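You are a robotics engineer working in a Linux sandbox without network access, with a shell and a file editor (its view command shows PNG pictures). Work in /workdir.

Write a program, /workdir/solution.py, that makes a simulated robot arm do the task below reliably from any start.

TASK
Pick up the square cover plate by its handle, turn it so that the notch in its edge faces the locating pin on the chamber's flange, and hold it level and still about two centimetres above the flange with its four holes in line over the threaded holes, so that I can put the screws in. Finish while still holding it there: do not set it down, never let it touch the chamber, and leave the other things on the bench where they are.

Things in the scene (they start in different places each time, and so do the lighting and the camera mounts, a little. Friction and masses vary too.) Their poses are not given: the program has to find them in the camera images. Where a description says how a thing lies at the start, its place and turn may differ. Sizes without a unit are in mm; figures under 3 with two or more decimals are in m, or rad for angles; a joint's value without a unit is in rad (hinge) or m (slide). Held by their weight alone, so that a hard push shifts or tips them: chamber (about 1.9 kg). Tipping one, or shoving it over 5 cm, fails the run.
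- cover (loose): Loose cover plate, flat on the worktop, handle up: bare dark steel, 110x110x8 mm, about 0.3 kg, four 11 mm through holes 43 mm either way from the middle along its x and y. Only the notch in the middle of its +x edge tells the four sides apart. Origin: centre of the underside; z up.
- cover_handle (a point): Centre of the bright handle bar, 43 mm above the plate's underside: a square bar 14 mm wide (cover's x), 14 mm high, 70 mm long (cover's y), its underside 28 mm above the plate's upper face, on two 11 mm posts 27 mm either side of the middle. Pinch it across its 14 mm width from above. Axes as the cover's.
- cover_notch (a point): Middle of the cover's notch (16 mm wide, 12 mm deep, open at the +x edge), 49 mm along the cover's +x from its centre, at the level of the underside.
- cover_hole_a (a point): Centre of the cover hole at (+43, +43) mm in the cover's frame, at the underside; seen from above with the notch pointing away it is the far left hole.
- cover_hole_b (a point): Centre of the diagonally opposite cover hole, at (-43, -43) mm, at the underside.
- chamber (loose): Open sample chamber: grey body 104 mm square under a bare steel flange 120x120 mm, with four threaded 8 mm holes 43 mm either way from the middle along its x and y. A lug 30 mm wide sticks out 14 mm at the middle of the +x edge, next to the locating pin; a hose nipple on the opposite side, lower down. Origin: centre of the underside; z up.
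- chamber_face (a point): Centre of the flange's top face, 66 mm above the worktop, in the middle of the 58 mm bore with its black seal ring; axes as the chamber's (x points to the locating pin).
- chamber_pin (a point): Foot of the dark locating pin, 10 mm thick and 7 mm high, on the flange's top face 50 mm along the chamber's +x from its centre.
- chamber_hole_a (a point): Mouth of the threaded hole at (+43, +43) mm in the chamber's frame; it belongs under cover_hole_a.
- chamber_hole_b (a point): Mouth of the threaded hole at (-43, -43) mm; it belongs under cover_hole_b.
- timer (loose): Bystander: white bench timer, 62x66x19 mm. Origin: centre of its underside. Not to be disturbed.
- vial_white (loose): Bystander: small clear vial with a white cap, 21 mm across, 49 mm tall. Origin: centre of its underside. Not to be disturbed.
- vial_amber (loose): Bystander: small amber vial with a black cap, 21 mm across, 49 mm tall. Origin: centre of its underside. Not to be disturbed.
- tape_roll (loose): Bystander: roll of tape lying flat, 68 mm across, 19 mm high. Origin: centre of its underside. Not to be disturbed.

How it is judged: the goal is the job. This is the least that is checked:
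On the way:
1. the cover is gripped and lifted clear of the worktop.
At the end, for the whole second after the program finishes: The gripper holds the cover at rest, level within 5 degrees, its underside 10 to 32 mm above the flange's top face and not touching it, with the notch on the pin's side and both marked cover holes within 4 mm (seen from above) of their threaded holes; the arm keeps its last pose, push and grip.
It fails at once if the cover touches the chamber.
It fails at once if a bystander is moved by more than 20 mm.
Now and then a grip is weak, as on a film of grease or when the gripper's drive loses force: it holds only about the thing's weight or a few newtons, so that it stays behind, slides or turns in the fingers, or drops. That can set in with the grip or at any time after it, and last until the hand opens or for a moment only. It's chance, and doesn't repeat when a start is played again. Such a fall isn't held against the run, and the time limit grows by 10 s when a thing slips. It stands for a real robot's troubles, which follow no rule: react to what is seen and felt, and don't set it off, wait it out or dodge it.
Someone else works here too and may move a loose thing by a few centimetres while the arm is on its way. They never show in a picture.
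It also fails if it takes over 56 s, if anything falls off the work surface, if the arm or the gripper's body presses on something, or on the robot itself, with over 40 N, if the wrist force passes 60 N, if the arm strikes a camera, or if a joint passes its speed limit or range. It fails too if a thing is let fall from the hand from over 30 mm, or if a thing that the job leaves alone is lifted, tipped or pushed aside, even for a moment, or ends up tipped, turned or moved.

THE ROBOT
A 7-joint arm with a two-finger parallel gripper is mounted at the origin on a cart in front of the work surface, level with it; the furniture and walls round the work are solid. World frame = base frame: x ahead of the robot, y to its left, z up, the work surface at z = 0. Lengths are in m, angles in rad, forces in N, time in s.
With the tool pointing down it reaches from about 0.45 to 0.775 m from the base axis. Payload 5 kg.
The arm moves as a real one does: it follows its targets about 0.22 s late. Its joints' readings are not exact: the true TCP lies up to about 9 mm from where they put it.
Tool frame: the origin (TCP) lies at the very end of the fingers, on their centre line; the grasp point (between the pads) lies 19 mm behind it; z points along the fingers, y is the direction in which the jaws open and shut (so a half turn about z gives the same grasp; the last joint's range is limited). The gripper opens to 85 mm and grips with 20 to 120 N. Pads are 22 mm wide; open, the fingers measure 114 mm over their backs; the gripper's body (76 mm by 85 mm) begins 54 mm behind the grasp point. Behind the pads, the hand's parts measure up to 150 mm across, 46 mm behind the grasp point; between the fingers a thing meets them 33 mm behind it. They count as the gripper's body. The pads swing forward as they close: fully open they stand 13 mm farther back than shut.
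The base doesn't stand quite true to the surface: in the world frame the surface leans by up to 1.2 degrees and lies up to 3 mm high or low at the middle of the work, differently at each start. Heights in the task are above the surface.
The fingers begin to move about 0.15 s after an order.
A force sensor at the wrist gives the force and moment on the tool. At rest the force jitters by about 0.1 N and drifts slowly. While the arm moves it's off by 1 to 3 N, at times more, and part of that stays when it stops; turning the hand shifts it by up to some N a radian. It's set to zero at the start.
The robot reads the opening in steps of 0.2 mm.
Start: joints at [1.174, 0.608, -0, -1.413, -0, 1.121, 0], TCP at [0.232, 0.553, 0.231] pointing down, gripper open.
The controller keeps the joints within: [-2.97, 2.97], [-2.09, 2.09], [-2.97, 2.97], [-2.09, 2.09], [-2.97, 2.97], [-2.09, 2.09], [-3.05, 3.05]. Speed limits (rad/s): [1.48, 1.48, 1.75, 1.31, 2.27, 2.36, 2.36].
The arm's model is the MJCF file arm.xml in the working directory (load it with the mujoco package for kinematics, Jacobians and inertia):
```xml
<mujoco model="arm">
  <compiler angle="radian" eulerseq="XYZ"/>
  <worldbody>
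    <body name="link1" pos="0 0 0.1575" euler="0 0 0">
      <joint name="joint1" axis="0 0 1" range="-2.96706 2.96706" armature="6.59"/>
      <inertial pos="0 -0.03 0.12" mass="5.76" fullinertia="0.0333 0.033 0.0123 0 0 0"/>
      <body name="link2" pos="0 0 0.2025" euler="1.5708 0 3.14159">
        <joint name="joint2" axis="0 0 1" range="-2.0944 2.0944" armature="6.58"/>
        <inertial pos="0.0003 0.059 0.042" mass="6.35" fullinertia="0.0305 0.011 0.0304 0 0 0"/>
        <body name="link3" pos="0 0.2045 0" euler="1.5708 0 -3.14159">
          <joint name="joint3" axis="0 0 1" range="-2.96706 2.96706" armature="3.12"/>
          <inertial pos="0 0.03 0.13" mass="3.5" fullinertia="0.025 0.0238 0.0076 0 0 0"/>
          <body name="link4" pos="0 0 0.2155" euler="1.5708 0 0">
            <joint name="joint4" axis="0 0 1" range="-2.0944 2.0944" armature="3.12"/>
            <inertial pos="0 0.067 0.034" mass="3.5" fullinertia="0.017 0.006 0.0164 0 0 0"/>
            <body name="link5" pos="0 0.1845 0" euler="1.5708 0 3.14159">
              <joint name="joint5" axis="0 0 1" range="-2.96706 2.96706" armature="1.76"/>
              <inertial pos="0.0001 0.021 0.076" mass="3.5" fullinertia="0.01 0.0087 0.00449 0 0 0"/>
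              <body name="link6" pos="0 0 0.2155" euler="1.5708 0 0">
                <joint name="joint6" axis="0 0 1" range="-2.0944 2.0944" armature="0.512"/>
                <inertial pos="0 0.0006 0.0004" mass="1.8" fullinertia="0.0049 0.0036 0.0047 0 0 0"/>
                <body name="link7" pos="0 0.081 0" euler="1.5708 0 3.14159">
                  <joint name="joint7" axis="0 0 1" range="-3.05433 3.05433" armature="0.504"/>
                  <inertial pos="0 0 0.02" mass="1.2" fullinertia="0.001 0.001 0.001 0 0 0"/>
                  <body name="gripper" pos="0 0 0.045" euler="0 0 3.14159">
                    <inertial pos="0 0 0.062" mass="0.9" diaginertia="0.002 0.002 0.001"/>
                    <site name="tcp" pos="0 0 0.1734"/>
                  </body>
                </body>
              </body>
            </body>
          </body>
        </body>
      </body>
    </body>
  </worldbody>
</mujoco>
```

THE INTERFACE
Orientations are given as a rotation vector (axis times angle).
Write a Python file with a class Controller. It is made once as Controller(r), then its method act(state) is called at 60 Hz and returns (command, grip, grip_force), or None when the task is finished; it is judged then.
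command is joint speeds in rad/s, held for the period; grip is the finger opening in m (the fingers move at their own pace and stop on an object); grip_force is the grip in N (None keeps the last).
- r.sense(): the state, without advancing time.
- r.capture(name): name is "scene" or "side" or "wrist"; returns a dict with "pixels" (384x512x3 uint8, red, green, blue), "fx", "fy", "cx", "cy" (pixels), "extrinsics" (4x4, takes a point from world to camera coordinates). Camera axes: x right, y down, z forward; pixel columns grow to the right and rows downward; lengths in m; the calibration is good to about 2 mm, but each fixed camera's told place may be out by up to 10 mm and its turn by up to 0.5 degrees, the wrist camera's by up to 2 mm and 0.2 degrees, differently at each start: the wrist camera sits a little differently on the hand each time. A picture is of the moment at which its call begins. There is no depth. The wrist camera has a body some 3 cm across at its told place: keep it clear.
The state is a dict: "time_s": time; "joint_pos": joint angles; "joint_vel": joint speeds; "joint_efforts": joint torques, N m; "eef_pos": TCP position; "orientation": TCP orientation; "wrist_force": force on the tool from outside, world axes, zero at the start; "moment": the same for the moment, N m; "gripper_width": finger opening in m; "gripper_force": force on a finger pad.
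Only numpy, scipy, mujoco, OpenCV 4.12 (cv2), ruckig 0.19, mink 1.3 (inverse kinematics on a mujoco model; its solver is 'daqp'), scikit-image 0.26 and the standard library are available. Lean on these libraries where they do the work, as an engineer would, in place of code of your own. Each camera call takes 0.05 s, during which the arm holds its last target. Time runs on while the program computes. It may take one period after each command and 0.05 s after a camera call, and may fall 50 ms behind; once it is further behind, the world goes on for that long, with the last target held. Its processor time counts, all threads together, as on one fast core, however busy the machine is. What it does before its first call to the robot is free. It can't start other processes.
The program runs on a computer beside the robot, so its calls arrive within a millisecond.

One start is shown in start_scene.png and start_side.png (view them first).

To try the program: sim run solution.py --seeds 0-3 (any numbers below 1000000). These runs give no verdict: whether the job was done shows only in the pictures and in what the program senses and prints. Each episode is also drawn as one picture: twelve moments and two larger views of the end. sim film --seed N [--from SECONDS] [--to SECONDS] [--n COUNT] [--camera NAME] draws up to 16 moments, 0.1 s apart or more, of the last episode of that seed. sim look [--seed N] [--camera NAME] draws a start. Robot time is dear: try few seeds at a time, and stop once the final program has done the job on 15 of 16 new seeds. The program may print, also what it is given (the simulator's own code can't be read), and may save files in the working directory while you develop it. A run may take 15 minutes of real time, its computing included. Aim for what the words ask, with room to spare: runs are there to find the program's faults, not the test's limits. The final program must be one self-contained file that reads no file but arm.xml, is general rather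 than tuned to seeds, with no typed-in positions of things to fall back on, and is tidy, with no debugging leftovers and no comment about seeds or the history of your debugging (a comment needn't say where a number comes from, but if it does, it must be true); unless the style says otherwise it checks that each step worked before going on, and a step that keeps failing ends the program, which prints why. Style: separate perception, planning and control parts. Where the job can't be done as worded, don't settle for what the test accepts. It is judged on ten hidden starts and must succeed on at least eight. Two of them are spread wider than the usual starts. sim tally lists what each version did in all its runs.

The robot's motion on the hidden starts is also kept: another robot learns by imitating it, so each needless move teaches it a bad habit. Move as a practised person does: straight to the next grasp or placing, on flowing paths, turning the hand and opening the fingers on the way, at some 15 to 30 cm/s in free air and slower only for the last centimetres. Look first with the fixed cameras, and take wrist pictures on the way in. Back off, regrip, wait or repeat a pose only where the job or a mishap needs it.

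View /workdir/start_scene.png

View /workdir/start_side.png

```bash
cd /workdir; ls -la; sim --help; sim run --help; sim look --help; sim film --help; nproc; python -V
```

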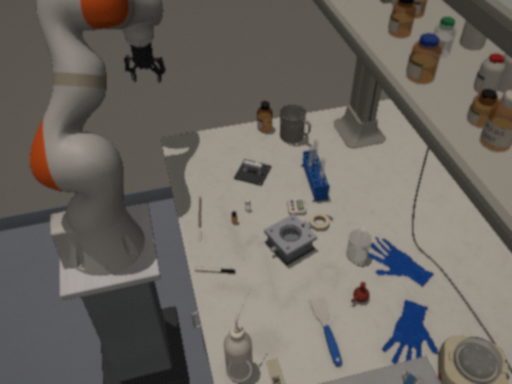

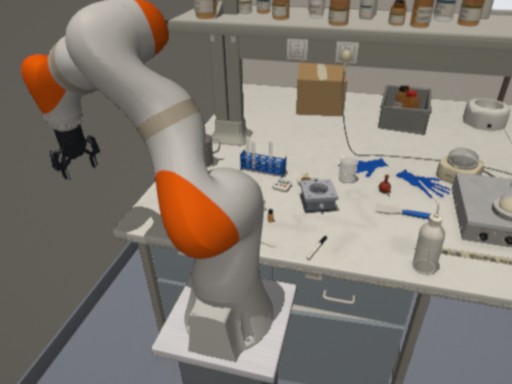

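```text
total 444
drwxr-xr-x  3 agent agent   4096 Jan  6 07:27 .
drwxr-xr-x 23 root  root    4096 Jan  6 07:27 ..
-rw-r--r--  1 agent agent   2247 Jan  1  1970 arm.xml
drwxr-xr-x  2 agent agent   4096 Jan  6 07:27 pics
-rw-r--r--  1 agent agent 233309 Jan  1  1970 start_scene.png
-rw-r--r--  1 agent agent 204508 Jan  1  1970 start_side.png
usage: sim [-h] {run,look,film,tally} ...

positional arguments:
  {run,look,film,tally}

options:
  -h, --help            show this help message and exit
usage: sim run [-h] [--seeds SEEDS] [--film] program

positional arguments:
  program

options:
  -h, --help     show this help message and exit
  --seeds SEEDS
  --film
usage: sim look [-h] [--seed SEED] [--camera CAMERA]

options:
  -h, --help       show this help message and exit
  --seed SEED
  --camera CAMERA
usage: sim film [-h] [--seed SEED] [--from START] [--to STOP] [--n N]
                [--camera CAMERA]

options:
  -h, --help       show this help message and exit
  --seed SEED
  --from START
  --to STOP
  --n N
  --camera CAMERA
4
Python 3.13.15
```

```bash
cd /workdir; for s in 0 1 2 3 4 5; do sim look --seed $s; done; sim look --seed 0 --camera wrist; ls pics; sim tally
```

```text
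picture: /workdir/pics/look_1.png
picture: /workdir/pics/look_2.png
picture: /workdir/pics/look_3.png
picture: /workdir/pics/look_4.png
picture: /workdir/pics/look_5.png
picture: /workdir/pics/look_6.png
picture: /workdir/pics/look_7.png
look_1.png
look_2.png
look_3.png
look_4.png
look_5.png
look_6.png
look_7.png
no runs yet
```

```bash
cd /workdir; python -c "
import cv2,numpy as np
im=[cv2.imread(f'pics/look_{i}.png') for i in range(1,8)]
print([i.shape for i in im])
cv2.imwrite('m.png',np.vstack([np.hstack(im[:3]),np.hstack(im[3:6])]))"
```

View /workdir/m.png

View /workdir/pics/look_7.png

```text
[(384, 512, 3), (384, 512, 3), (384, 512, 3), (384, 512, 3), (384, 512, 3), (384, 512, 3), (384, 512, 3)]
```

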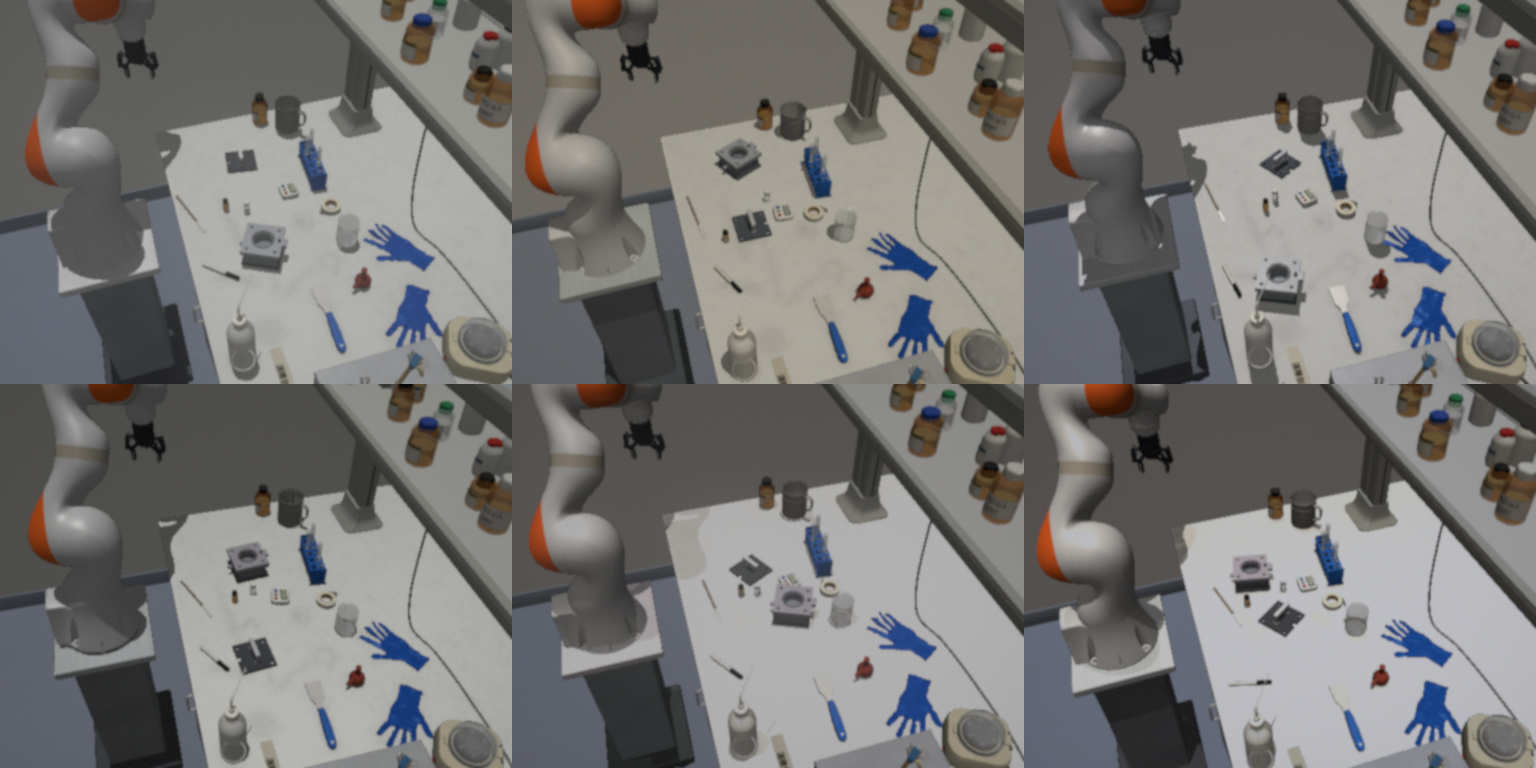

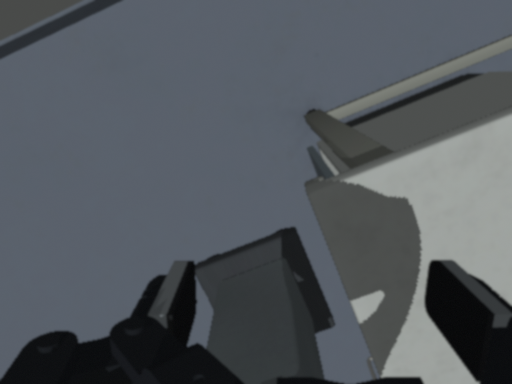

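```bash
cd /workdir; mkdir -p d; cat > probe.py <<'E'
import numpy as np, pickle, time, os
from scipy.spatial.transform import Rotation as Ro
np.set_printoptions(precision=4,suppress=True,linewidth=150)
class Controller:
    def __init__(s,r):
        s.r=r
    def act(s,st):
        print(st)
        d={}
        for n in ('scene','side','wrist'):
            c=s.r.capture(n); d[n]=c
            print(n,{k:v for k,v in c.items() if k not in('pixels','extrinsics')}); print(np.linalg.inv(c['extrinsics']))
        T=np.eye(4);T[:3,:3]=Ro.from_rotvec(st['orientation']).as_matrix();T[:3,3]=st['eef_pos']
        print(T);print(np.linalg.inv(T)@np.linalg.inv(c['extrinsics']))
        print(s.r.sense()['time_s'], os.getcwd())
        pickle.dump(d,open(f'd/start_{time.time_ns()}.pkl','wb'))
E
sim run probe.py --seeds 0-1; ls d pics
```

```text
seed 0: ran (1.45 s)
  peaks (forces smoothed over 0.04 s; joint_speed as a share of its limit): {'wrist_N': 0.04, 'joint_speed': 0.0}
  printed:
    {'time_s': 0.0, 'joint_pos': array([ 1.174 ,  0.6078,  0.    , -1.4132,  0.    ,  1.1206,  0.    ]), 'joint_vel': array([-0.0031, -0.0012, -0.0024, -0.0004,  0.0014,  0.0043,  0.0004]), 'joint_efforts': array([ -0.2943, -58.6957,  -0.6157,  23.5837,  -0.6322,   0.0626,   0.0046]), 'eef_pos': array([0.2319, 0.5534, 0.2313]), 'orientation': array([-2.6157, -1.74  , -0.    ]), 'wrist_force': array([0., 0., 0.]), 'moment': array([-0.002 , -0.0013, -0.003 ]), 'gripper_force': 0.0, 'gripper_width': 0.08531000000000001}
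    scene {'fx': 508.8722519319276, 'fy': 508.8722519319276, 'cx': 259.2997204372631, 'cy': 188.07764438383535}
    [[ 0.9543 -0.2264  0.195   0.1909]
     [-0.2973 -0.6539  0.6958 -1.1765]
     [-0.03   -0.722  -0.6913  1.2604]
     [ 0.      0.      0.      1.    ]]
    side {'fx': 405.6955893153846, 'fy': 405.6955893153846, 'cx': 262.3487573258432, 'cy': 186.88792291044834}
    [[ 0.2132 -0.5315  0.8198 -0.7151]
     [-0.9765 -0.0885  0.1965 -0.2875]
     [-0.0319 -0.8424 -0.5378  0.882 ]
     [ 0.      0.      0.      1.    ]]
    wrist {'fx': 386.85685731701415, 'fy': 386.85685731701415, 'cx': 259.8400638378836, 'cy': 194.16961773025884}
    [[ 0.9227 -0.3708 -0.1058  0.2411]
     [-0.3856 -0.8871 -0.2536  0.6242]
     [ 0.0002  0.2747 -0.9615  0.3735]
     [ 0.      0.      0.      1.    ]]
    [[ 0.3865  0.9223  0.      0.2319]
     [ 0.9223 -0.3865  0.      0.5534]
     [ 0.     -0.     -1.      0.2313]
     [ 0.      0.      0.      1.    ]]
    [[ 0.0009 -0.9615 -0.2748  0.0689]
     [ 1.      0.0008  0.0005 -0.0189]
     [-0.0002 -0.2748  0.9615 -0.1422]
     [ 0.      0.      0.      1.    ]]
    0.15 /workdir
seed 1: ran (1.45 s)
  peaks (forces smoothed over 0.04 s; joint_speed as a share of its limit): {'wrist_N': 0.03, 'joint_speed': 0.0}
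  printed:
    {'time_s': 0.0, 'joint_pos': array([ 1.174 ,  0.6078,  0.    , -1.4132,  0.    ,  1.1206, -0.    ]), 'joint_vel': array([-0.0026, -0.    ,  0.0031,  0.0026,  0.0018,  0.0019,  0.0013]), 'joint_efforts': array([ -0.8908, -58.0816,  -0.8855,  23.843 ,  -0.6586,   0.0161,   0.0045]), 'eef_pos': array([0.2319, 0.5534, 0.2313]), 'orientation': array([ 2.6157,  1.74  , -0.    ]), 'wrist_force': array([0., 0., 0.]), 'moment': array([ 0.003 , -0.0069,  0.002 ]), 'gripper_force': 0.0, 'gripper_width': 0.08531000000000001}
    scene {'fx': 508.8722519319276, 'fy': 508.8722519319276, 'cx': 259.2997204372631, 'cy': 188.07764438383535}
    [[ 0.9566 -0.216   0.1956  0.2295]
     [-0.2909 -0.6684  0.6845 -1.1415]
     [-0.0171 -0.7117 -0.7022  1.2762]
     [ 0.      0.      0.      1.    ]]
    side {'fx': 405.6955893153846, 'fy': 405.6955893153846, 'cx': 262.3487573258432, 'cy': 186.88792291044834}
    [[ 0.2097 -0.5637  0.7989 -0.6825]
     [-0.9777 -0.113   0.1769 -0.2721]
     [-0.0094 -0.8182 -0.5749  0.9266]
     [ 0.      0.      0.      1.    ]]
    wrist {'fx': 386.85685731701415, 'fy': 386.85685731701415, 'cx': 259.8400638378836, 'cy': 194.16961773025884}
    [[ 0.9227 -0.3708 -0.1058  0.2411]
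     [-0.3856 -0.8871 -0.2536  0.6242]
     [ 0.0002  0.2747 -0.9615  0.3735]
     [ 0.      0.      0.      1.    ]]
    [[ 0.3865  0.9223 -0.      0.2319]
     [ 0.9223 -0.3865 -0.      0.5534]
     [-0.     -0.     -1.      0.2313]
     [ 0.      0.      0.      1.    ]]
    [[ 0.0009 -0.9615 -0.2747  0.0689]
     [ 1.      0.0008  0.0004 -0.0189]
     [-0.0002 -0.2747  0.9615 -0.1422]
     [ 0.      0.      0.      1.    ]]
    0.15 /workdir
2 run
d:
start_1799220788091397108.pkl
start_1799220788461778656.pkl

pics:
look_1.png
look_2.png
look_3.png
look_4.png
look_5.png
look_6.png
look_7.png
```

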